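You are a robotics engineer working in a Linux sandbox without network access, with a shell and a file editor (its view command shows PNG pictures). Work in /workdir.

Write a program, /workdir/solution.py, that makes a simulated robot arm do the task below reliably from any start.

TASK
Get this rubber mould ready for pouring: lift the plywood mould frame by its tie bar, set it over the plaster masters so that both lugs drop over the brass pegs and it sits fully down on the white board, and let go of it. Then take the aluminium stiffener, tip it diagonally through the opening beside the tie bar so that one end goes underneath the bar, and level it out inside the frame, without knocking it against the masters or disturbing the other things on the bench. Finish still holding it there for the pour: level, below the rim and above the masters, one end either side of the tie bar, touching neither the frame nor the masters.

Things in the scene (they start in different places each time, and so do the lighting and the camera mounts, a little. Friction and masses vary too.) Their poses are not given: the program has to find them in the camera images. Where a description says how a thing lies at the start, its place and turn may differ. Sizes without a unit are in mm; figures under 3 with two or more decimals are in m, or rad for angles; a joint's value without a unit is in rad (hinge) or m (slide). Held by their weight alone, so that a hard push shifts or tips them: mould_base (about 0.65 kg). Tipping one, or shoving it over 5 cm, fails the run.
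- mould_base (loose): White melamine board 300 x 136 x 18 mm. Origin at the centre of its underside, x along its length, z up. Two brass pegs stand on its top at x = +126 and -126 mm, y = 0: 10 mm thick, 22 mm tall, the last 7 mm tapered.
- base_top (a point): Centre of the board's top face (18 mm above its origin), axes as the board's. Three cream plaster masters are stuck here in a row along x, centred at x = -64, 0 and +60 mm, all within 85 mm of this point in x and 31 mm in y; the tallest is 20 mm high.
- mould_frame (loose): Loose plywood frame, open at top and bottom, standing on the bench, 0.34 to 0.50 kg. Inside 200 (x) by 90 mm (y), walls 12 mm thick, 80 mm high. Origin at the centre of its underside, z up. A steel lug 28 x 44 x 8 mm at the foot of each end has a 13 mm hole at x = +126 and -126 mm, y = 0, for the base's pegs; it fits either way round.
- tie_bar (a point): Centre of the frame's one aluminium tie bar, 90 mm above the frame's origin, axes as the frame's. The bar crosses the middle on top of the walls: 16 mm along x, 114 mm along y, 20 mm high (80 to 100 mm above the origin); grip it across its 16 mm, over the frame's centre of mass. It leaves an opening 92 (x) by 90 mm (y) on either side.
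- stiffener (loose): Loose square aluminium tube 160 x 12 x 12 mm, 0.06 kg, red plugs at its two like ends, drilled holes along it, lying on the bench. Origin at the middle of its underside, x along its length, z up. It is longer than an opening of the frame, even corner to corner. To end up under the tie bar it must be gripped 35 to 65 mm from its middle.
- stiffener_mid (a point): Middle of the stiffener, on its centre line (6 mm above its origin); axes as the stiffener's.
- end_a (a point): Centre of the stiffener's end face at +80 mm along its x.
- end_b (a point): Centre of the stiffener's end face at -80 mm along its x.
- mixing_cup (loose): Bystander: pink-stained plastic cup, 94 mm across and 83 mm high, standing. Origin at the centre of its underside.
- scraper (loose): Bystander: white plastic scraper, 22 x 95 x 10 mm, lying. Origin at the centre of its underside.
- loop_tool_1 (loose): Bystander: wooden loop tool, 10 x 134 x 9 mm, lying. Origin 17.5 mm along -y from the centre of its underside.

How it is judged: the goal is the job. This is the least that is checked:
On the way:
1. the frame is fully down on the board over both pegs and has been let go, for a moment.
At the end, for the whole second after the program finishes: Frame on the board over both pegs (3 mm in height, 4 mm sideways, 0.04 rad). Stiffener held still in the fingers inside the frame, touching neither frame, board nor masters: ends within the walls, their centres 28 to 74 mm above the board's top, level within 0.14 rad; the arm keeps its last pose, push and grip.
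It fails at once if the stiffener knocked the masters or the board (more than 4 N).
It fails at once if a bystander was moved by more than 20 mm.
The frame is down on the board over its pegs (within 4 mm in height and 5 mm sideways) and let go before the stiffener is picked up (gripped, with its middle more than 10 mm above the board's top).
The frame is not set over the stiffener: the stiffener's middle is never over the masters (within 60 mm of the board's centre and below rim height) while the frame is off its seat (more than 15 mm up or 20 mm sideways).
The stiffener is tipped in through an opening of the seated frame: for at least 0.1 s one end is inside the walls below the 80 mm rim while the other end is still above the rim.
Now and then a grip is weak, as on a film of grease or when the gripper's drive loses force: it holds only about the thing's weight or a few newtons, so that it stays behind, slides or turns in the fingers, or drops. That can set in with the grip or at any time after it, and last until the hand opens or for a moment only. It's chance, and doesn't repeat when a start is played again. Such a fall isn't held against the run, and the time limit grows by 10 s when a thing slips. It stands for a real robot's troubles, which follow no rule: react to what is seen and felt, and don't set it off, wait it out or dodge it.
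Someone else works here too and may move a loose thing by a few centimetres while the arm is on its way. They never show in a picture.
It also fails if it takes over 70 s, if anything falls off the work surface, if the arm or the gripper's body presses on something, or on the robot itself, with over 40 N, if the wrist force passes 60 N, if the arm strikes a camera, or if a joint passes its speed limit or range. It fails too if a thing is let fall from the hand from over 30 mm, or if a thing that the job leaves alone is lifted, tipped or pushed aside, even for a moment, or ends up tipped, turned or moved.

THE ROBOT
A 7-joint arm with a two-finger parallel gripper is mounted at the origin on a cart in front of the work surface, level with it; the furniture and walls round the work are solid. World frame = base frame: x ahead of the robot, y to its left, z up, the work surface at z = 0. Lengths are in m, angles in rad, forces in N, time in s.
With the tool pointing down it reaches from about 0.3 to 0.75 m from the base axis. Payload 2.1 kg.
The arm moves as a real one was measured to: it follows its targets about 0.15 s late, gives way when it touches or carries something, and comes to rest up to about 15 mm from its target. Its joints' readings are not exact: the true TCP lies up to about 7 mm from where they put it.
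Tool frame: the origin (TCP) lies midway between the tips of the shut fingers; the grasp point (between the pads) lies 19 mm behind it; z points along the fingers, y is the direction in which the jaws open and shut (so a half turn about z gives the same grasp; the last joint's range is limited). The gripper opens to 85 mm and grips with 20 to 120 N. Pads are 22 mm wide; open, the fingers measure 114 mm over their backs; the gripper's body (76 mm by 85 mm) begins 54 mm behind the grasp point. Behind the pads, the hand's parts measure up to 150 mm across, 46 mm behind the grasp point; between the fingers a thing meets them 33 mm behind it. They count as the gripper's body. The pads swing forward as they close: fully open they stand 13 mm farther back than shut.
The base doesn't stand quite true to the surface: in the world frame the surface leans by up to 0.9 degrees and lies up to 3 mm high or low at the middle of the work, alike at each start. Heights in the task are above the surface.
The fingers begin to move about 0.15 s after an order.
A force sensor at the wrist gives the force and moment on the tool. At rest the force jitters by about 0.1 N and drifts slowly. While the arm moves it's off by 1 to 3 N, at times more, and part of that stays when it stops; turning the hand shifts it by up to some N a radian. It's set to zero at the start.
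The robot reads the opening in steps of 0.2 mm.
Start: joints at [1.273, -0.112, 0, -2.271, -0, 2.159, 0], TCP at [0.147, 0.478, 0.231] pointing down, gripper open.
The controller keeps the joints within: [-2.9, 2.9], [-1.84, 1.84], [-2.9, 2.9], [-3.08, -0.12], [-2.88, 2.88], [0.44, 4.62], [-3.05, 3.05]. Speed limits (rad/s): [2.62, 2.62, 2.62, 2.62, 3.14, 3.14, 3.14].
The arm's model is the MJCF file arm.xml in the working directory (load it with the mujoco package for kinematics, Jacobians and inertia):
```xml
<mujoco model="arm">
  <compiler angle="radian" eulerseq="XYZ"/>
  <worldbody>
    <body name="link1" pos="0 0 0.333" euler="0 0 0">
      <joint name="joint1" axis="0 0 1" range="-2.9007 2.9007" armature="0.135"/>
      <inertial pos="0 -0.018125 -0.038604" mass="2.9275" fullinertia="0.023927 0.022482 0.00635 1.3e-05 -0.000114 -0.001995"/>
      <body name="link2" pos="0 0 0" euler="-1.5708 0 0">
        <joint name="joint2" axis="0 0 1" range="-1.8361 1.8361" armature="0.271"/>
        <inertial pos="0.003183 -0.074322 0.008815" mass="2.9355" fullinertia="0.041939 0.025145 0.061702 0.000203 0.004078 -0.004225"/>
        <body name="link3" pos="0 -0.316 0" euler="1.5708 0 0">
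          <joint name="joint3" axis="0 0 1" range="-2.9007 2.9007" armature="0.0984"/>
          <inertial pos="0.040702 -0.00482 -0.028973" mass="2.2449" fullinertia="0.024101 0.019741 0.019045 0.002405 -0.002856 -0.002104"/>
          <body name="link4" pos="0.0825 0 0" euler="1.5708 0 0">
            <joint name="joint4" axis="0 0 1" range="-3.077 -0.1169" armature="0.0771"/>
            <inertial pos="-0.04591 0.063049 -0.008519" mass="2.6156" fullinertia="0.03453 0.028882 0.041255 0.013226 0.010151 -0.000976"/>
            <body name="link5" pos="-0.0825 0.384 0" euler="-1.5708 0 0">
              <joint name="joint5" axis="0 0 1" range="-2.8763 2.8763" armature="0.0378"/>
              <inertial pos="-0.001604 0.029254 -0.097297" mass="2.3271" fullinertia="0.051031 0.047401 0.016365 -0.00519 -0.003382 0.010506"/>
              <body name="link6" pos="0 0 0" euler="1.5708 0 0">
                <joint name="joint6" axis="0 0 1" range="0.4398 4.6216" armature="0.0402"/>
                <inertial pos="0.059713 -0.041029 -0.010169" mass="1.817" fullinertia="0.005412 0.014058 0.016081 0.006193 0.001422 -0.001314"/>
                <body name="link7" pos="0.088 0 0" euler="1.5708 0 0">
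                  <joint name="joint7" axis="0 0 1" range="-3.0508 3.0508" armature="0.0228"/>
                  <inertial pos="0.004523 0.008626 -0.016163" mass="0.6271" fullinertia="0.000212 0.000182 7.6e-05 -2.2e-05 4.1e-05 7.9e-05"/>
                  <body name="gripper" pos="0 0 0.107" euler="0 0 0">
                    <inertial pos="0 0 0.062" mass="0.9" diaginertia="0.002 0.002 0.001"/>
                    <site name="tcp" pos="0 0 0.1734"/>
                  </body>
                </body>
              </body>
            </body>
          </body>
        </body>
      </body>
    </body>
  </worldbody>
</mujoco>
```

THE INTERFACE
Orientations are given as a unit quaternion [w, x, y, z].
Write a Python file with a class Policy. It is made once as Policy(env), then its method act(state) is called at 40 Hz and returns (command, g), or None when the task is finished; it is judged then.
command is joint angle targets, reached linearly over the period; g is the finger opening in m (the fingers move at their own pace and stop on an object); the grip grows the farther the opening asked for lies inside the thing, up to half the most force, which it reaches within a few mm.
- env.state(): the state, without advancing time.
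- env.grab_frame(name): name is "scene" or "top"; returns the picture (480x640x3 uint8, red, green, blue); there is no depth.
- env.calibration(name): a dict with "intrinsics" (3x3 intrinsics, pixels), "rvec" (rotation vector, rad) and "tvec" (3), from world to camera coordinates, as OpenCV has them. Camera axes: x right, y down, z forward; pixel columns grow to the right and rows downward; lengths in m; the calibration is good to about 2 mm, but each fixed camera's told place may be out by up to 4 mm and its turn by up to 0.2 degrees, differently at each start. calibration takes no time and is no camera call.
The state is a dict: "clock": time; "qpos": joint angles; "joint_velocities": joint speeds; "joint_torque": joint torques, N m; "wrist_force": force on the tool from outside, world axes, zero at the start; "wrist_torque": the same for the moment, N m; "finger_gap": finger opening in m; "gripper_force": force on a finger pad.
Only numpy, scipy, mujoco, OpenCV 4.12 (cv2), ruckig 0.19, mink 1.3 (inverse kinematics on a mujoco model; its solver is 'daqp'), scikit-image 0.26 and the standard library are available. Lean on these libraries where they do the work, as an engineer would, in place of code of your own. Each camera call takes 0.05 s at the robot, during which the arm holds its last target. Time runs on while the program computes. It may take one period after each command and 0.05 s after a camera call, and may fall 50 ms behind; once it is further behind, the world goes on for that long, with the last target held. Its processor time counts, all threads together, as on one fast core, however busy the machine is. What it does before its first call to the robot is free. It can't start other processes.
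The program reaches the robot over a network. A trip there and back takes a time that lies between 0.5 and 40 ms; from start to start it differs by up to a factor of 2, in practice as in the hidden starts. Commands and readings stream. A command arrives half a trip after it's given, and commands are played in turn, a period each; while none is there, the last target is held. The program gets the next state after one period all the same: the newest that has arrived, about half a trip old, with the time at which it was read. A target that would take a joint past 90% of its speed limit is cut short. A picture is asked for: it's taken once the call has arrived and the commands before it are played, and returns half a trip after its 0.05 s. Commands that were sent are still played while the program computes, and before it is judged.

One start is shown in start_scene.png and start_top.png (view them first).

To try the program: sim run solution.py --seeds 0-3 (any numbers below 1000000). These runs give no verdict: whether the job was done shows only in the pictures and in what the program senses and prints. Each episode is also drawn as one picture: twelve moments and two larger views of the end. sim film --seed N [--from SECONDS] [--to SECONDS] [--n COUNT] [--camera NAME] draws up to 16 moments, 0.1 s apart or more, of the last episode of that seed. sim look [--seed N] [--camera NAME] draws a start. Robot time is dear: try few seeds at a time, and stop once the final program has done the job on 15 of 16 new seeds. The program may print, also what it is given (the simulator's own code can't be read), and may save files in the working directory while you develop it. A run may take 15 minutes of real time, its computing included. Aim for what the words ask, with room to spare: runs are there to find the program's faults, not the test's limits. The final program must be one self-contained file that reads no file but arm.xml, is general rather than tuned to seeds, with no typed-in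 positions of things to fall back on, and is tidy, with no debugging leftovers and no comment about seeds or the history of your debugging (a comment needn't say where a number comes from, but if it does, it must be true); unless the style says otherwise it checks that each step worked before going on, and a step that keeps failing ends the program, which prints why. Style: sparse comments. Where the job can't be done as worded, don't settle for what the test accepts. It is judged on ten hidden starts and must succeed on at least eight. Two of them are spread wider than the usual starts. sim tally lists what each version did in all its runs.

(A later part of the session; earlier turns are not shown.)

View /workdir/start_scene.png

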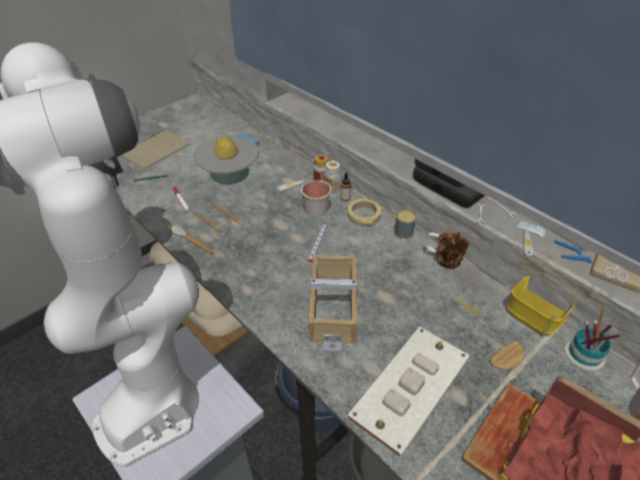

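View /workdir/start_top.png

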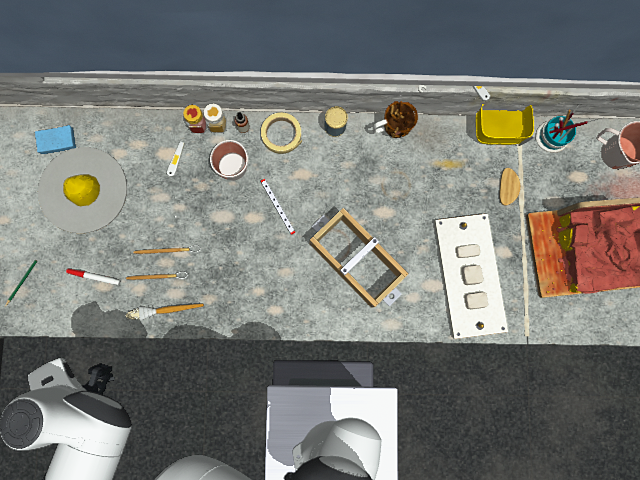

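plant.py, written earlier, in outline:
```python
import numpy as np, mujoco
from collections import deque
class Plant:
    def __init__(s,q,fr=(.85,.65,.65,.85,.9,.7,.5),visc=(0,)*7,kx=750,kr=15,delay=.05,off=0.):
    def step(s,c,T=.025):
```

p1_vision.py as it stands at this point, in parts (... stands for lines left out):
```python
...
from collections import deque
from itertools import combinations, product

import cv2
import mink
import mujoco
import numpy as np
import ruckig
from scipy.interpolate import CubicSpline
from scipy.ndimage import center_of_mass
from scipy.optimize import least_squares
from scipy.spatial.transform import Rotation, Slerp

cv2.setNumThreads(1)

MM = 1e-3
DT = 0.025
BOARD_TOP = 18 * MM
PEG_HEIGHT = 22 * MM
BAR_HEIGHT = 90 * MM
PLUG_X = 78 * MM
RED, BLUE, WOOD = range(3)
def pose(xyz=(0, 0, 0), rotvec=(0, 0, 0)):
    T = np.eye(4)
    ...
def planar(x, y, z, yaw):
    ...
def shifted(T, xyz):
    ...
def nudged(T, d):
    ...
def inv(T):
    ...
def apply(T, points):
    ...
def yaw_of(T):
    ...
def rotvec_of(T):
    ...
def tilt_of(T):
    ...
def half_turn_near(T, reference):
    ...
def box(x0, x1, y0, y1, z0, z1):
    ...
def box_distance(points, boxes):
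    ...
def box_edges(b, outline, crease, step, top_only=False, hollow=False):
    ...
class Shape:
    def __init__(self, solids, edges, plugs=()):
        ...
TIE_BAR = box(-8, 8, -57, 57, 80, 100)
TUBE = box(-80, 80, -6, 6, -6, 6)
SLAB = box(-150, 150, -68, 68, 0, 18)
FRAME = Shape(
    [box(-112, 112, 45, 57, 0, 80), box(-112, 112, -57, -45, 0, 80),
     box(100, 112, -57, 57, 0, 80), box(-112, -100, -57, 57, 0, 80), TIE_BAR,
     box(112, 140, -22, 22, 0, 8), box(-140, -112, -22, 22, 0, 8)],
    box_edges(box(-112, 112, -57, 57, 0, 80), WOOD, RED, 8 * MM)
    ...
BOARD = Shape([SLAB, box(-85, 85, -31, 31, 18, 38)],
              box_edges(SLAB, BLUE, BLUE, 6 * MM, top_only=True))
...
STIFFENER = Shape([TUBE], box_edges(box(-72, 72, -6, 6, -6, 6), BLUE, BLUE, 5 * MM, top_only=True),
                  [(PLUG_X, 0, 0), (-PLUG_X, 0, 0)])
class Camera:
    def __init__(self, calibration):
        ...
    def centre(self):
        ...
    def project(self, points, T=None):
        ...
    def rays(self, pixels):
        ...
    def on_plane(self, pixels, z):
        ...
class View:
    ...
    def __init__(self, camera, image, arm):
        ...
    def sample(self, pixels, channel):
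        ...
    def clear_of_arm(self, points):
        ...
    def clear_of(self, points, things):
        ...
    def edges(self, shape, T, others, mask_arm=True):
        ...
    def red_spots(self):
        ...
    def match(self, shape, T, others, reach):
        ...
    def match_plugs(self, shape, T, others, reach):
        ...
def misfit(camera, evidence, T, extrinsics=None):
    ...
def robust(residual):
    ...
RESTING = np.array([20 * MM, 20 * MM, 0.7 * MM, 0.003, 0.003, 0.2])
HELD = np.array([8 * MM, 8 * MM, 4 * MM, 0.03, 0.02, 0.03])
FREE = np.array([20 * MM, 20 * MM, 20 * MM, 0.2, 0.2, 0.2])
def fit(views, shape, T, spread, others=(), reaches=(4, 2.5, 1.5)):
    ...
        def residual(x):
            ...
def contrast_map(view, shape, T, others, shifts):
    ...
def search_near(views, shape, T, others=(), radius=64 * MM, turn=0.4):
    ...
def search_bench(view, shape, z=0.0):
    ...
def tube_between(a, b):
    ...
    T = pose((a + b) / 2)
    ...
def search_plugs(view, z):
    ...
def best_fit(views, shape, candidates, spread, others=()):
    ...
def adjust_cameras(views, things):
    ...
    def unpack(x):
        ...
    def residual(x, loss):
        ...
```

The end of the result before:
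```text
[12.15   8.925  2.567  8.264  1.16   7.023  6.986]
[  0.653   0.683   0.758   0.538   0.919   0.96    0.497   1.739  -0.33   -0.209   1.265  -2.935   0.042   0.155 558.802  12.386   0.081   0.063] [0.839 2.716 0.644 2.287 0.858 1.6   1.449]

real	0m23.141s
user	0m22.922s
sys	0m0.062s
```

```bash
cd /workdir; cat > p2_arm.py <<'E'


# ---------------------------------------------------------------- arm

JOINT_STIFFNESS = np.array([40, 30, 50, 25, 35, 25, 10.0])
JOINT_DAMPING = np.array([5, 6, 5, 5.5, 4, 2, 1.0])
TOOL_STIFFNESS = np.array([600, 600, 600, 13, 13, 13.0])
TOOL_DAMPING = np.array([37, 37, 37, 2, 2, 2.0])
FRICTION = np.array([0.7, 0.65, 0.65, 0.65, 0.85, 0.75, 0.48])
DELAY_STEPS = 4


class Arm:
    """Kinematics, and a servo that offsets the joint targets against lag, friction and load."""

    def __init__(self):
        self.model = mujoco.MjModel.from_xml_path("arm.xml")
        self.data = mujoco.MjData(self.model)
        self.config = mink.Configuration(self.model)
        self.reach = mink.FrameTask("tcp", "site", 1.0, 0.5, lm_damping=1e-4)
        self.posture = mink.PostureTask(self.model, [0, 0, 0.02, 0, 0, 0, 0])
        self.limits = [mink.ConfigurationLimit(self.model, min_distance_from_limits=0.08)]
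        self.base = np.eye(4)
        self.payload = 0.0
        self.yielding = False

    def start(self, q):
        self.history = deque([q.copy()] * (DELAY_STEPS + 1), DELAY_STEPS + 1)
        self.q = q.copy()
        self.trim = np.zeros(7)
        self.lean = np.zeros(7)
        self.last_q = q.copy()

    def forward(self, q):
        self.data.qpos[:] = q
        mujoco.mj_kinematics(self.model, self.data)
        T = pose(self.data.site_xpos[0])
        T[:3, :3] = self.data.site_xmat[0].reshape(3, 3)
        return self.base @ T

    def inverse(self, T, q, iterations=2):
        self.config.update(q)
        self.reach.set_target(mink.SE3.from_matrix(inv(self.base) @ T))
        for _ in range(iterations):
            self.posture.set_target(self.config.q * (1, 1, 0.95, 1, 1, 1, 1))
            step = mink.solve_ik(self.config, [self.reach, self.posture], 1.0, "daqp", 1e-7, limits=self.limits)
            self.config.integrate_inplace(step * min(1, 0.4 / (np.abs(step).max() + 1e-9)), 1.0)
        return self.config.q

    def command(self, measured):
        """The joint target that brings the arm to self.q."""
        h = self.history
        h.append(self.q.copy())
        speed, acceleration = (h[-1] - h[-2]) / DT, (h[-1] - 2 * h[-2] + h[-3]) / DT ** 2
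        self.forward(measured)
        mujoco.mj_comPos(self.model, self.data)
        mujoco.mj_crb(self.model, self.data)
        J, J_tip, inertial = np.zeros((6, 7)), np.zeros((3, 7)), np.zeros(7)
        mujoco.mj_jacBodyCom(self.model, self.data, J[:3], J[3:], self.model.nbody - 1)
        mujoco.mj_jacSite(self.model, self.data, J_tip, None, 0)
        mujoco.mj_mulM(self.model, self.data, inertial, np.clip(acceleration, -4, 4))
        K = np.diag(JOINT_STIFFNESS) + J.T * TOOL_STIFFNESS @ J
        D = np.diag(JOINT_DAMPING) + J.T * TOOL_DAMPING @ J

        error = h[0] - measured
        if self.yielding:
            error = np.zeros(7)
        slow = np.exp(-np.abs(speed).max() / PA[4])
        self.trim += DT * slow * PA[0] * FRICTION * np.clip(error / PA[1], -1, 1)
        self.trim = np.clip(self.trim, -1.5 * FRICTION, 1.5 * FRICTION)
        lean = np.clip(speed / 0.01 + error / PA[2], -1, 1)
        self.lean += 0.5 * (lean - self.lean)
        torque = inertial + D @ speed + PA[3] * FRICTION * self.lean + self.trim + J_tip[2] * self.payload
        return self.q + np.linalg.solve(K, torque)
E
cat > tune.py <<'E'
from p1_vision import *
exec(open('p2_arm.py').read())
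from plant import Plant
import sys
np.set_printoptions(precision=2,suppress=True,linewidth=200)
def trial(pa,seed,verbose=False):
    global PA;PA=pa
    r=np.random.default_rng(seed)
    a=Arm();D=pose((0,0,0),(np.pi,0,0));T=shifted(D,(.5,.05,.15))
    q=a.inverse(T,np.array([0,0,0,-2.2,0,2.2,0.]),30);a.start(q)
    p=Plant(q,np.array([.7,.68,.72,.65,.9,.85,.5])*r.uniform(.8,1.25,7),(1.2,.2,.2,.8,1,0,.1),r.uniform(500,750),13,r.uniform(.06,.11),r.uniform(0,.08));p.F[2]=r.uniform(-1,1)
    m=q;out=[];tr=[]
    for d,t in [((0,-.25,0,0,0,.8),1.8),((.003,.002,0,0,0,.01),.3),((-.002,0,-.001,0,0,-.01),.3),((0,0,-.03,0,0,0),1.2),((0,0,.06,0,0,0),.8),((-.06,0,-.03,0,.3,0),2.5)]:
        d=np.array(d);A=T;n=int(t/DT);es=[];te=[];H=deque([T]*5,5)
        for i in range(1,n+41):
            u=min(i/n,1);u=u**3*(10-15*u+6*u*u);T=shifted(A@pose((0,0,0),d[3:]*u),d[:3]*u);H.append(T)
            a.q=a.inverse(T,a.q);m,_=p.step(a.command(m));M=a.forward(m)
            e=np.linalg.norm((M-H[0])[:3,3])*1e3+100*np.linalg.norm(rotvec_of(inv(H[0])@M))
            (es if i>n else te).append(e)
        out.append([max(te),es[11],es[19],es[-1]])
    return np.array(out)
if __name__=='__main__':
  for pa in [(0,.002,1e3,0,.1),(2,.003,.002,.7,.1),(1,.002,.002,.8,.1),(2,.002,.002,.8,.1),(3,.003,.001,.7,.1),(2,.004,.003,.9,.1),(4,.006,.002,.8,.1),(1.5,.002,.001,.9,.1)]:
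    o=np.array([trial(pa,s) for s in range(4)]);print(pa,o.mean((0,1)),o.max((0,1)),o.mean(0)[:,0])
E
time OMP_NUM_THREADS=1 python tune.py
```

```text
(0, 0.002, 1000.0, 0, 0.1) [5.9  5.34 5.34 5.34] [7.36 7.19 7.19 7.18] [5.23 4.78 5.44 6.84 6.97 6.14]
(2, 0.003, 0.002, 0.7, 0.1) [3.02 1.35 1.04 0.81] [6.11 2.65 1.67 1.3 ] [4.35 2.23 1.26 2.31 3.67 4.3 ]
(1, 0.002, 0.002, 0.8, 0.1) [2.72 1.57 1.25 0.68] [6.03 3.78 3.08 1.57] [4.39 1.05 1.34 1.63 3.73 4.18]
(2, 0.002, 0.002, 0.8, 0.1) [3.02 1.18 0.93 0.68] [6.11 3.49 2.91 1.75] [4.45 1.92 1.88 3.13 3.3  3.47]
(3, 0.003, 0.001, 0.7, 0.1) [3.15 1.25 1.26 1.1 ] [5.89 2.25 2.28 2.06] [4.49 1.8  2.08 2.47 3.37 4.72]
(2, 0.004, 0.003, 0.9, 0.1) [2.65 1.1  0.91 0.63] [6.32 3.78 2.29 1.12] [4.47 1.52 1.2  1.84 3.67 3.22]
(4, 0.006, 0.002, 0.8, 0.1) [2.81 1.12 0.98 1.01] [6.22 2.77 1.87 2.01] [4.41 2.2  1.67 1.83 4.01 2.73]
(1.5, 0.002, 0.001, 0.9, 0.1) [2.6  0.99 0.77 0.63] [6.36 2.12 1.56 1.52] [4.59 1.3  1.34 2.41 3.24 2.72]

real	0m9.879s
user	0m9.785s
sys	0m0.072s
```

```bash
cd /workdir; python - <<'E'
s=open('p2_arm.py').read()
s=s.replace("PA[4]","0.1").replace("PA[0]","1.5").replace("PA[1]","0.002").replace("PA[2]","0.0015").replace("PA[3]","0.85")
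s=s.replace("        self.last_q = q.copy()\n","")
s=s.replace('''DELAY_STEPS = 4
''','''DELAY_STEPS = 4
# The arm's outline, as capsules in body axes: body, from, to, radius (mm).
CAPSULES = [
    ("link1", (0, 0, -300), (0, 0, 0), 80), ("link2", (0, 0, -70), (0, 0, 70), 70),
    ("link3", (0, 0, -300), (0, 0, -60), 70), ("link4", (0, 0, -60), (0, 0, 60), 70),
    ("link4", (0, 0, 0), (-82, 100, 0), 68), ("link5", (0, 0, -270), (0, 10, -200), 62),
    ("link5", (0, 70, -170), (0, 88, 0), 42), ("link5", (0, 75, 0), (0, -5, 0), 56),
    ("link7", (0, 0, -45), (0, 0, 80), 52), ("gripper", (0, 0, 0), (0, 0, 62), 44),
    ("gripper", (60, -30, 20), (60, 30, 20), 40),
    ("gripper", (0, -48, 85), (0, 48, 85), 24), ("gripper", (0, -28, 115), (0, 28, 115), 22)]
''')
s=s.replace('''    def inverse(''','''    def spheres(self, q, gap):
        self.forward(q)
        fingers = [("gripper", (0, s * (gap / MM / 2 + 14), 125), (0, s * (gap / MM / 2 + 5), 165), 13) for s in (-1, 1)]
        rows = []
        for name, a, b, radius in CAPSULES + fingers:
            body = self.data.body(name)
            local = np.linspace(a, b, int(1.5 * np.linalg.norm(np.subtract(a, b)) / radius) + 2) * MM
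            centres = apply(self.base, local @ body.xmat.reshape(3, 3).T + body.xpos)
            rows.append(np.c_[centres, np.full(len(centres), radius * MM)])
        return np.vstack(rows)

    def inverse(''')
open('p2_arm.py','w').write(s)
s=open('p1_vision.py').read()
s=s.replace("from scipy.spatial.transform import Rotation, Slerp","from scipy.spatial.transform import Rotation")
s=s.replace("from scipy.interpolate import CubicSpline","from scipy.interpolate import PchipInterpolator")
open('p1_vision.py','w').write(s)
E
cat > p3_task.py <<'E'


# ---------------------------------------------------------------- paths

DOWN = pose(rotvec=(np.pi, 0, 0))
BAR_GRASP = planar(0, 0, BAR_HEIGHT - 19 * MM, np.pi / 2) @ DOWN
GRIP_OFFSET = 50 * MM
# The stiffener's way in through the opening at +x: its leading end's x and z (mm), and its slope.
WAY_IN = np.array([(46, 104, 0.49), (32, 68, 0.49), (-15, 50, 0.42), (-50, 42, 0.35),
                   (-68, 40, 0.28), (-78, 47, 0.11), (-80, 53, 0.0)])
WAY_IN_SPLINE = PchipInterpolator(np.arange(len(WAY_IN)), WAY_IN)


def wrist_angle(T):
    """Roughly the last joint's angle for a hand that points down."""
    return (np.arctan2(T[1, 3], T[0, 3]) - yaw_of(T) + np.pi) % (2 * np.pi) - np.pi


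def line(A, B):
    """A straight path for the hand that turns it the way the last joint allows, and its length."""
    def heading(T):
        return np.arctan2(T[1, 3], T[0, 3]) - wrist_angle(T)

    turn = heading(B) - heading(A)
    rest = rotvec_of(inv(planar(0, 0, 0, turn) @ A) @ B)

    def path(u):
        T = planar(0, 0, 0, turn * u) @ A @ pose(rotvec=rest * u)
        T[:3, 3] = A[:3, 3] + u * (B[:3, 3] - A[:3, 3])
        return T

    return path, max(np.linalg.norm(B[:3, 3] - A[:3, 3]), 0.22 * abs(turn), 0.3 * np.linalg.norm(rest))


def at_height(T, z):
    return shifted(T, (0, 0, z - T[2, 3]))


def level(T):
    return planar(*T[:3, 3], yaw_of(T))


def frame_route(A, B):
    """A level path for the frame that swings towards the robot, not outwards, as it turns."""
    corners = np.array([(x, y, 0) for x, y in ((112, 57), (112, -57), (140, 22), (140, -22))]) * MM
    corners = np.vstack([corners, -corners])
    outward = np.array([(np.cos(a), np.sin(a), 0) for a in (-0.9, 0, 0.9)])
    turn = rotvec_of(inv(A) @ B)

    def straight(u):
        T = A @ pose(rotvec=turn * u)
        T[:3, 3] = A[:3, 3] + u * (B[:3, 3] - A[:3, 3])
        return T

    def extent(T):
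        return (apply(T, corners) @ outward.T).max(axis=0)

    def bow(u):
        return 4 * u * (1 - u)

    limit = np.maximum(extent(A), extent(B)) + 5 * MM
    depth = max(((extent(straight(u)) - limit) / outward[:, 0]).max() / bow(u) for u in np.linspace(0.1, 0.9, 9))
    depth = np.clip(depth, 0, 0.08)
    length = max(np.linalg.norm(B[:3, 3] - A[:3, 3]) + depth, 0.22 * np.linalg.norm(turn))
    return (lambda u: shifted(straight(u), (-depth * bow(u), 0, 0))), length


def way_in(stage):
    """The stiffener's pose in the frame's axes; its +x end is the one that is held."""
    x, z, slope = WAY_IN_SPLINE(stage)
    return pose((x * MM, 0, z * MM), (0, -slope, 0)) @ pose((80 * MM, 0, 0))


# ---------------------------------------------------------------- the job

class Setback(Exception):
    """A step that did not work."""


class Policy:
    def __init__(self, env):
        self.env = env
        self.arm = Arm()
        self.cameras = {name: Camera(env.calibration(name)) for name in ("top", "scene")}
        self.state = env.state()
        self.arm.start(self.state["qpos"])
        self.forces = deque(maxlen=3)
        self.opening = 0.085
        self.grip = None
        self.steps = self.job()

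    def act(self, state):
        self.state = state
        self.forces.append(state["wrist_force"])
        try:
            next(self.steps)
        except StopIteration:
            return None
        except Setback as setback:
            print(f"Giving up: {setback}")
            return None
        return self.arm.command(state["qpos"]), self.opening

    def note(self, *a):
        pass

    def hand(self):
        return self.arm.forward(self.state["qpos"])

    def force(self):
        return np.mean(self.forces, axis=0)

    def look(self):
        arm = self.arm.spheres(self.state["qpos"], self.state["finger_gap"])
        self.views = [View(camera, self.env.grab_frame(name), arm) for name, camera in self.cameras.items()]

    def wait(self, seconds):
        for _ in range(round(seconds / DT)):
            yield

    def follow(self, path, length, speed, stop=None):
        """Move the hand along path(0..1). Returns True if stop() ended the move early."""
        if length < 0.1 * MM:
            return False
        motion = ruckig.InputParameter(1)
        motion.target_position = [length]
        motion.max_velocity, motion.max_acceleration, motion.max_jerk = [speed], [0.7], [4.0]
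        timing = ruckig.Trajectory(1)
        ruckig.Ruckig(1).calculate(motion, timing)
        for t in np.arange(DT, timing.duration + (DELAY_STEPS + 1) * DT, DT):
            self.target = path(timing.at_time(min(t, timing.duration))[0][0] / length)
            self.arm.q = self.arm.inverse(self.target, self.arm.q)
            yield
            if stop and stop():
                self.arm.halt(self.state["qpos"])
                self.target = self.hand()
                return True
        return False

    def move(self, goal, speed=0.35, stop=None):
        return (yield from self.follow(*line(self.target, goal), speed, stop))

    def settle(self, tolerance=1.0 * MM, timeout=0.6):
        for _ in range(round(timeout / DT)):
            error = inv(self.target) @ self.hand()
            off = np.linalg.norm(error[:3, 3]) + 0.1 * np.linalg.norm(rotvec_of(error))
            if off < tolerance and np.abs(self.state["joint_velocities"]).max() < 0.015:
                return
            yield

    def pushed(self, limit):
        rest = self.force()
        return lambda: np.linalg.norm(self.force() - rest) > limit

    def fingers(self, opening):
        self.opening = opening
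        gaps = deque(maxlen=4)
        yield from self.wait(0.25)
        for _ in range(40):
            gaps.append(self.state["finger_gap"])
            if len(gaps) == 4 and np.ptp(gaps) < 0.3 * MM:
                return
            yield

    def survey(self):
        self.look()
        top = self.views[:1]
        things = [(shape, best_fit(top, shape, candidates, RESTING)[0]) for shape, candidates in (
            (BOARD, search_bench(top[0], BOARD)), (FRAME, search_bench(top[0], FRAME)),
            (STIFFENER, search_plugs(top[0], 6 * MM)))]
        bench, (self.board, self.frame, self.tube) = adjust_cameras(self.views, things)
        self.arm.base = inv(bench)
        self.target = self.arm.forward(self.arm.q)

    def refind(self, shape, T, others):
        found, s = fit(self.views, shape, T, RESTING, others)
        s0 = s
        if s < 0.85:
            found, s = max((found, s), fit(self.views, shape, search_near(self.views, shape, T, others), RESTING, others), key=lambda f: f[1])
        self.note('refind', shape, found, T, s0, s)
        return found

    def held(self, shape, spread, others):
        T = self.hand() @ self.grip
        found, s = fit(self.views, shape, T, spread, others)
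        self.note('held', shape, found, T, s, s)
        self.grip = inv(self.hand()) @ found
        return found

    def job(self):
        self.survey()
        self.opening = 0.065

        def grasp():
            H = [self.frame @ planar(0, 0, 0, a) for a in (0, np.pi)]
            return min(H, key=lambda F: max(abs(wrist_angle(F @ BAR_GRASP)), abs(wrist_angle(half_turn_near(self.board, F) @ BAR_GRASP))))
        self.frame = grasp()
        yield from self.move(shifted(self.frame @ BAR_GRASP, (0, 0, 0.065)), 0.45)
        yield from self.settle(3 * MM)
        self.look()
        self.frame = self.refind(FRAME, self.frame, [(BOARD, self.board)])
        yield from self.move(shifted(self.frame @ BAR_GRASP, (0, 0, 0.045)))
        yield from self.move(self.frame @ BAR_GRASP, 0.1, self.pushed(8))
        yield from self.settle(2 * MM)
        self.arm.yielding = True
        yield from self.fingers(0)
        self.look()
        self.frame = self.refind(FRAME, self.frame, [(BOARD, self.board)])
        self.grip = inv(self.hand()) @ self.frame
        self.arm.halt(self.state["qpos"]); self.target = self.hand()
        self.arm.yielding = False
        self.arm.payload = 4.1
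        yield from self.move(shifted(self.target, (0, 0, 0.062)), 0.15)
        yield from self.settle(2 * MM)
        self.look()
        F = self.held(FRAME, HELD, [(BOARD, self.board)])
        self.board = half_turn_near(self.refind(BOARD, self.board, [(FRAME, F)]), F)
        route, length = frame_route(self.target @ self.grip, at_height(self.board, 0.06))
        yield from self.follow(lambda u: route(u) @ inv(self.grip), length, 0.3)
        for i in range(4):
            yield from self.settle()
            self.look()
            F = self.held(FRAME, HELD, [(BOARD, self.board)])
            self.board = self.refind(BOARD, self.board, [(FRAME, F)])
            self.note('rel', None, F, self.board, 0, 0)
            if i < 3:
                yield from self.move(at_height(self.board, 0.046) @ inv(self.grip), 0.1)
        rest = self.force()
        hit = yield from self.move(at_height(self.board, 0.008) @ inv(self.grip), 0.03, lambda: self.force()[2] - rest[2] > 10)
        self.arm.yielding = True
        self.arm.payload = 0
        yield from self.wait(0.2)
        self.look()
        F = self.held(FRAME, HELD, [(BOARD, self.board)])
        self.note('rel', None, F, self.board, 0, 0)
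        yield from self.fingers(0.045)
        self.arm.yielding = False
        yield from self.move(shifted(self.target, (0, 0, 0.07)))

        side = 1 if self.board[0, 0] > 0 else -1
        opening = self.board @ planar(0, 0, BOARD_TOP, 0 if side * SIDE > 0 else np.pi)
        G = planar(GRIP_OFFSET, 0, -3 * MM, 0 if SIDE > 0 else np.pi) @ DOWN
        self.tube = min((self.tube @ planar(0, 0, 0, a) for a in (0, np.pi)), key=lambda S: abs(wrist_angle(S @ G)))
        yield from self.move(at_height(self.tube @ G, 0.15))
        yield from self.move(at_height(self.tube @ G, 0.04))
        yield from self.settle(2 * MM)
        self.look()
        self.frame = self.refind(FRAME, opening, [(BOARD, self.board)])
        self.board = self.refind(BOARD, self.board, [(FRAME, self.frame)])
        self.note('rel', None, self.frame, self.board, 0, 0)
        others = [(FRAME, self.frame), (BOARD, self.board)]
        self.tube = self.refind(STIFFENER, self.tube, others)
        yield from self.move(at_height(self.tube @ G, 0.02))
        hit = yield from self.move(at_height(self.tube @ G, -0.02), 0.03, self.pushed(4))
        self.note('touch', None, self.hand(), self.tube @ G, hit, 0)
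        yield from self.move(shifted(self.target, (0, 0, 0.005)))
        yield from self.settle()
        yield from self.fingers(0)
        self.look()
        self.tube = self.refind(STIFFENER, self.tube, others)
        self.grip = inv(self.hand()) @ self.tube
        self.note('grip', None, self.hand(), self.tube @ G, hit, 0)
        spread = np.array([4 * MM, 4 * MM, 3 * MM, 0.005, 0.04, 0.02])
        yield from self.move(shifted(self.target, (0, 0, 0.14)))
        yield from self.settle(2 * MM)
        self.look()
        self.held(STIFFENER, spread, others)
        yield from self.move(shifted(self.frame @ way_in(0) @ inv(self.grip), (0, 0, 0.03)))
        yield from self.settle()
        self.look()
        self.held(STIFFENER, spread, others)
        at = 0
        for stage in (0, 2, 4, 6):
            yield from self.move(self.frame @ way_in(at) @ inv(self.grip), 0.1)
            yield from self.follow(lambda u: self.frame @ way_in(at + u * (stage - at)) @ inv(self.grip), 0.04 * (stage - at), 0.06)
            at = stage
            yield from self.settle()
            self.look()
            S = self.held(STIFFENER, spread, others)
            self.note('rel', None, S, self.frame @ way_in(at), 0, 0)
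E
python - <<'E'
s=open('/workdir/p2_arm.py').read()
s=s.replace('''    def forward(''','''    def halt(self, q):
        self.history.extend([q.copy()] * len(self.history))
        self.q = q.copy()

    def forward(''')
open('/workdir/p2_arm.py','w').write(s)
E
cat > dbg.py <<'E'

import pickle as _pk
np.set_printoptions(precision=1,suppress=True,linewidth=200)
_P=Policy
class Policy(_P):
    def __init__(s,env):
        s.L=[];s.P=[];super().__init__(env);s.id=int(abs(env.calibration('top')['tvec'][0])*1e8);print('ID',s.id)
    def look(s,*a,**k):
        super().look(*a,**k); s.P.append(dict(t=s.state['clock'],st=s.state,im=[v.rgb.astype(np.uint8) for v in s.views],arm=s.views[0].arm,fits=[],grip=s.grip,hand=s.hand()))
    def note(s,what,shape,A,B,a,b):
        n={id(FRAME):'frame',id(BOARD):'board',id(STIFFENER):'tube'}.get(id(shape),'')
        D=inv(B)@A
        print('%.1f'%s.state['clock'],what,n,D[:3,3]*1e3,rotvec_of(D)*1e3,'%.2f %.2f'%(a,b))
        if n: s.P[-1]['fits'].append((n,A,B))
    def act(s,st):
        try: r=s.dact(st) if hasattr(s,'dact') else super().act(st)
        except Exception:
            import traceback;print(traceback.format_exc());r=None
        if r is None or st['clock']>69.5 and not hasattr(s,'saved'):
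            s.saved=1
            _pk.dump(dict(L=s.L,P=s.P,cams=[(c.K,c.T) for c in s.cameras.values()],base=s.arm.base),open('logs/%d.pkl'%s.id,'wb'))
        if r is not None: s.L.append((st,r[0].copy(),r[1],s.arm.history[0].copy(),s.arm.trim.copy()))
        return r
E
mkdir -p logs; cat > run.sh <<'E'
#!/bin/bash
# run.sh seeds [extra file]
cat p1_vision.py p2_arm.py p3_task.py > solution.py
cat solution.py dbg.py $2 > dev.py
sim run dev.py --seeds $1 > o.txt; cat o.txt
python - <<'P'
import re,os
for b in re.split(r'(?m)^(?=seed \d+:)',open('o.txt').read()):
    m=re.match(r'seed (\d+):',b);i=re.search(r'ID (\d+)',b)
    if m and i and os.path.exists(f'logs/{i[1]}.pkl'): os.rename(f'logs/{i[1]}.pkl',f'logs/s{m[1]}.pkl')
P
E
chmod +x run.sh; echo "SIDE=-1" > ex.py; ./run.sh 2 ex.py;  echo "SIDE=1" > ex.py; ./run.sh 3 ex.py
```

```text
seed 2: ran (39.4 s, 0.98 s of it while the program computed)
  peaks (forces smoothed over 0.04 s; joint_speed as a share of its limit): {'wrist_N': 11.55, 'joint_speed': 0.4}; upsets: ['mould_frame was moved 19 mm at 1.9 s']
  printed:
    ID 8960220
    2.8 refind frame [-9.1 16.6 -0. ] [-1.3  0.1  1.7] 0.28 0.88
    5.7 refind frame [-1.9 -0.   0.1] [-0.9  0.3 13. ] 0.88 0.88
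    6.8 held frame [-0.3 -1.3  1.3] [-12.    9.5   4.3] 0.87 0.87
    6.8 refind board [ 0.   0.2 -0.2] [-0.6  1.9  2.1] 0.97 0.97
    8.8 held frame [ 4.2 -1.7 -0.4] [-10.8  -5.5   0.9] 0.80 0.80
    8.8 refind board [ 0.2 -0.8  0.5] [-0.2  1.1  0.4] 0.79 0.79
    8.8 rel  [ 4.4 -0.7 59.5] [-13.   -7.5   2.5] 0.00 0.00
    10.3 held frame [-0.1  0.1 -0.1] [-5.9 -0.5  1.4] 0.83 0.83
    10.3 refind board [-0.   0.7  0.1] [ 0.2  0.2 -1.4] 0.65 0.65
    10.3 rel  [-1.4 -0.9 44.1] [-7.8  1.1  3.9] 0.00 0.00
    11.4 held frame [ 0.2 -0.2 -0.3] [-2.9  0.  -0.2] 0.82 0.82
    11.4 refind board [0.  7.6 0.2] [-0.6  0.3  0.4] 0.66 0.75
    11.4 rel  [ 1.3 -8.7 43.9] [-4.8 -3.8  0.4] 0.00 0.00
    12.8 held frame [-0.1  0.1  0.5] [ 2.  -0.7 -0.1] 0.83 0.83
    12.8 refind board [ 0.  -7.6  0. ] [ 0.2 -0.  -0.6] 0.76 0.77
    12.8 rel  [ 1.9  7.2 45.2] [-0.5 -3.5  2.5] 0.00 0.00
    13.9 held frame [-0.4  0.3 -0. ] [0.7 4.  0.3] 0.81 0.81
    13.9 rel  [-0.8  6.4 40.6] [ 3.1  4.5 -2. ] 0.00 0.00
    19.4 refind frame [3.2 7.1 2.7] [  2.2   1.1 -62.7] 0.46 0.51
    19.4 refind board [-0.3 -0.2 -0.2] [-0.   0.1 -0.4] 0.82 0.82
    19.4 rel  [ 3.6  7.3 20.9] [  2.2   1.  -62.3] 0.00 0.00
    19.4 refind tube [ 0.2  0.2 -0. ] [-0.   0.1  7.6] 0.80 0.80
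    21.3 touch  [-0.3 -0.3  2.4] [ 0.4 -0.7 -2.6] 1.00 0.00
    22.9 refind tube [ 0.5 -5.6 -0. ] [-0.   0.2  4. ] 0.20 0.20
    22.9 grip  [-0.4  5.1 -2.1] [ 0.4 -3.9  1.6] 1.00 0.00
    24.9 held tube [-0.6 -1.6  2. ] [ 0.  19.4  7.5] 0.24 0.24
    27.7 held tube [ 1.  -0.5 -0.3] [-0.1 -4.1 -6.8] 0.56 0.56
    29.2 held tube [ 0.8 -0.6 -0.5] [ -0.1 -12.5   4.9] 0.56 0.56
    29.2 rel  [-0.2 -0.7 -2.3] [ -0.8 -13.5   7.1] 0.00 0.00
    32.1 held tube [ 0.3  0.1 -0.2] [-0.1  2.5  0. ] 0.16 0.16
    32.1 rel  [ 0.  -0.7 -1.2] [-0.5 -0.5  1.2] 0.00 0.00
    34.9 held tube [-0.8 -0.6  0.9] [-0.1 18.2 -1. ] 0.28 0.28
    34.9 rel  [-1.7 -0.9 -2.2] [-1.3 16.8  1. ] 0.00 0.00
    37.9 held tube [ 0.7  1.6 -2. ] [ -0.1 -22.1  -2.6] 0.76 0.76
    37.9 rel  [ 1.9  1.2 -4.6] [ -0.9 -24.   -2.5] 0.00 0.00
seed 2 drawn, picture: /workdir/pics/film_14_2.png
1 run
seed 3: ran (39.87 s, 0.62 s of it while the program computed)
  peaks (forces smoothed over 0.04 s; joint_speed as a share of its limit): {'wrist_N': 11.69, 'joint_speed': 0.51}; upsets: ['mould_frame was moved 25 mm at 2.0 s']
  printed:
    ID 8199919
    3.0 refind frame [  8.9 -23.5   0.3] [-2.1  1.1 -0.7] 0.31 0.81
    6.0 refind frame [ 0.4 -0.   0.1] [-1.8  0.7 12.2] 0.80 0.80
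    7.9 held frame [-0.6 -1.9  0. ] [-14.4   4.8   2.3] 0.84 0.84
    7.9 refind board [ 0.1  0.2 -0.6] [ 1.2 -0.2 -0.3] 1.00 1.00
    10.3 held frame [ 2.7 -0.9 -2.3] [ -8.5 -11.1   6.1] 0.74 0.74
    10.3 refind board [0.1 0.1 0. ] [-1.6  1.  -0. ] 0.82 0.84
    10.3 rel  [ 5.2 -0.9 57. ] [ -6.4 -17.6   6.6] 0.00 0.00
    11.7 held frame [ 0.3 -0.5 -0.2] [-4.8 -2.7  4.2] 0.75 0.75
    11.7 refind board [-0.1  0.3 -0.2] [-0.2  0.6 -0.9] 0.86 0.86
    11.7 rel  [-1.  -0.3 44.7] [-4.  -4.1  8. ] 0.00 0.00
    12.8 held frame [ 0.3 -0.   0.1] [-3.  -0.7  2. ] 0.75 0.75
    12.8 refind board [-0.3 -0.  -0.2] [-0.2  0.1 -0.9] 0.90 0.90
    12.8 rel  [ 1.9  0.  45.3] [-1.7 -5.1  1.2] 0.00 0.00
    13.9 held frame [0.  0.2 0.1] [ 2.4 -0.5 -1.5] 0.76 0.76
    13.9 refind board [-0.1 -0.1 -0.1] [-0.3 -0.  -0.3] 0.91 0.91
    13.9 rel  [ 1.9  0.9 45.6] [ 5.3 -4.7 -3.1] 0.00 0.00
    15.6 held frame [ 0.1 -0.3  0.1] [-8.8 -3.7  0.7] 0.72 0.72
    15.6 rel  [-0.7 -0.1 19.5] [-8.8 -0.4  0.6] 0.00 0.00
    20.8 refind frame [ 0.2 -2.5  1.6] [-0.3 -0.7 -9.1] 0.89 0.89
    20.8 refind board [ 0.4  0.7 -0.2] [  0.3  -0.2 -11. ] 0.98 0.98
    20.8 rel  [-0.6  1.9 19.8] [   -1.5    -0.1 -3139.6] 0.00 0.00
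    20.8 refind tube [ 28.  -56.    0.1] [   0.     0.  -445.2] 0.35 0.51
    22.9 touch  [-1.8 -0.4 -0. ] [-1.7 -7.3 -2.8] 1.00 0.00
    24.5 refind tube [-0.  -0.4 -0. ] [ 0.  -0.   1.2] 0.08 0.08
    24.5 grip  [-3.6  0.  -2.8] [ -3.9 -13.3  -1.6] 1.00 0.00
    26.5 held tube [0.  0.5 0.2] [-0.   0.9 -0.5] 0.04 0.04
    28.5 held tube [ 0.1 -3.8 -1.3] [  0.  -14.7   5.9] 0.12 0.12
    30.0 held tube [-0.   1.7  0.6] [-0.  -0.2  0.1] 0.10 0.10
    30.0 rel  [-1.   1.9 -0. ] [ 0.2  1.1 -0.9] 0.00 0.00
    32.8 held tube [ 0.  -0.9 -0.3] [ 0.  -3.7  1.5] 0.00 0.00
    32.8 rel  [-0.  -0.  -2.2] [-0.  -2.7  1.4] 0.00 0.00
    35.6 held tube [0.  0.6 0.2] [-0.1  6.5 -2.6] 0.28 0.28
    35.6 rel  [-3.5  0.  -0.2] [-1.8 13.9 -2.9] 0.00 0.00
    38.4 held tube [ 0.  -4.3 -1.8] [-0.  -2.9  1. ] 0.56 0.56
    38.4 rel  [ 0.3 -4.4 -2.2] [ 0.3 -2.2  3.1] 0.00 0.00
seed 3 drawn, picture: /workdir/pics/film_15_3.png
1 run
```

```bash
cd /workdir; cat > show.py <<'E'
import sys,pickle
from solution import *
np.set_printoptions(precision=1,suppress=True,linewidth=200)
SH=dict(frame=FRAME,board=BOARD,tube=STIFFENER)
def load(s):
    D=pickle.load(open(f'logs/s{s}.pkl','rb'));cams=[]
    for K,T in D['cams']:
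        c=Camera.__new__(Camera);c.K=K;c.T=T;cams.append(c)
    D['cams']=cams;return D
def views(D,i): p=D['P'][i];return [View(c,im,p['arm']) for c,im in zip(D['cams'],p['im'])]
def draw(v,things,c,label,size=(160,130),s=3,over=True,arm=False):
    c=v.camera.project(c); x0,y0=int(c[0]-size[0]/2),int(c[1]-size[1]/2)
    im=cv2.warpAffine(v.rgb.astype(np.uint8)[:,:,::-1].copy(),np.array([[s,0,-s*x0],[0,s,-s*y0]],float),(size[0]*s,size[1]*s),flags=cv2.INTER_CUBIC)
    P=lambda p:tuple(np.round((p-(x0,y0))*s).astype(int))
    if arm:
      for a in v.arm: cv2.circle(im,P(v.camera.project(a[:3])),int(s*a[3]*v.camera.K[0,0]/np.linalg.norm(a[:3]-v.camera.centre())),(255,200,0),1)
    if over:
      for i,(sh,T) in enumerate(things):
        o=things[:i]+things[i+1:]
        for p in v.edges(sh,T,o)[1]: cv2.circle(im,P(p),1,(255,0,255),-1)
        for p in v.match(sh,T,o,1.5)[1]: cv2.circle(im,P(p),1,(0,255,0),-1)
    cv2.putText(im,label,(3,14),0,.5,(0,255,255));return im
if __name__=='__main__':
    ims=[];o=sys.argv[1]
    for a in sys.argv[2:]:
        s,ts=a.split(':');D=load(s)
        for t in ts.split(','):
            i=int(np.argmin([abs(p['t']-float(t)) for p in D['P']]));p=D['P'][i]
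            th=list({n:(SH[n],A) for n,A,B in p['fits']}.values())
            ims.append(np.vstack([draw(v,th,p['hand'][:3,3]-(0,0,.02),'%s %.1f'%(s,p['t']),over='o' in o,arm='a' in o) for v in views(D,i)]))
    while len(ims)%4: ims.append(ims[0]*0)
    cv2.imwrite('z.png',np.vstack([np.hstack(ims[i:i+4]) for i in range(0,len(ims),4)]))
E
python show.py oa 2:2.8,10.3,11.4,19.4 3:12.8,20.8,24.5,35.6; cp z.png z1.png; python show.py n 2:19.4,22.9,24.9,27.7,29.2,32.1,34.9,37.9
```

View /workdir/z1.png

View /workdir/z.png

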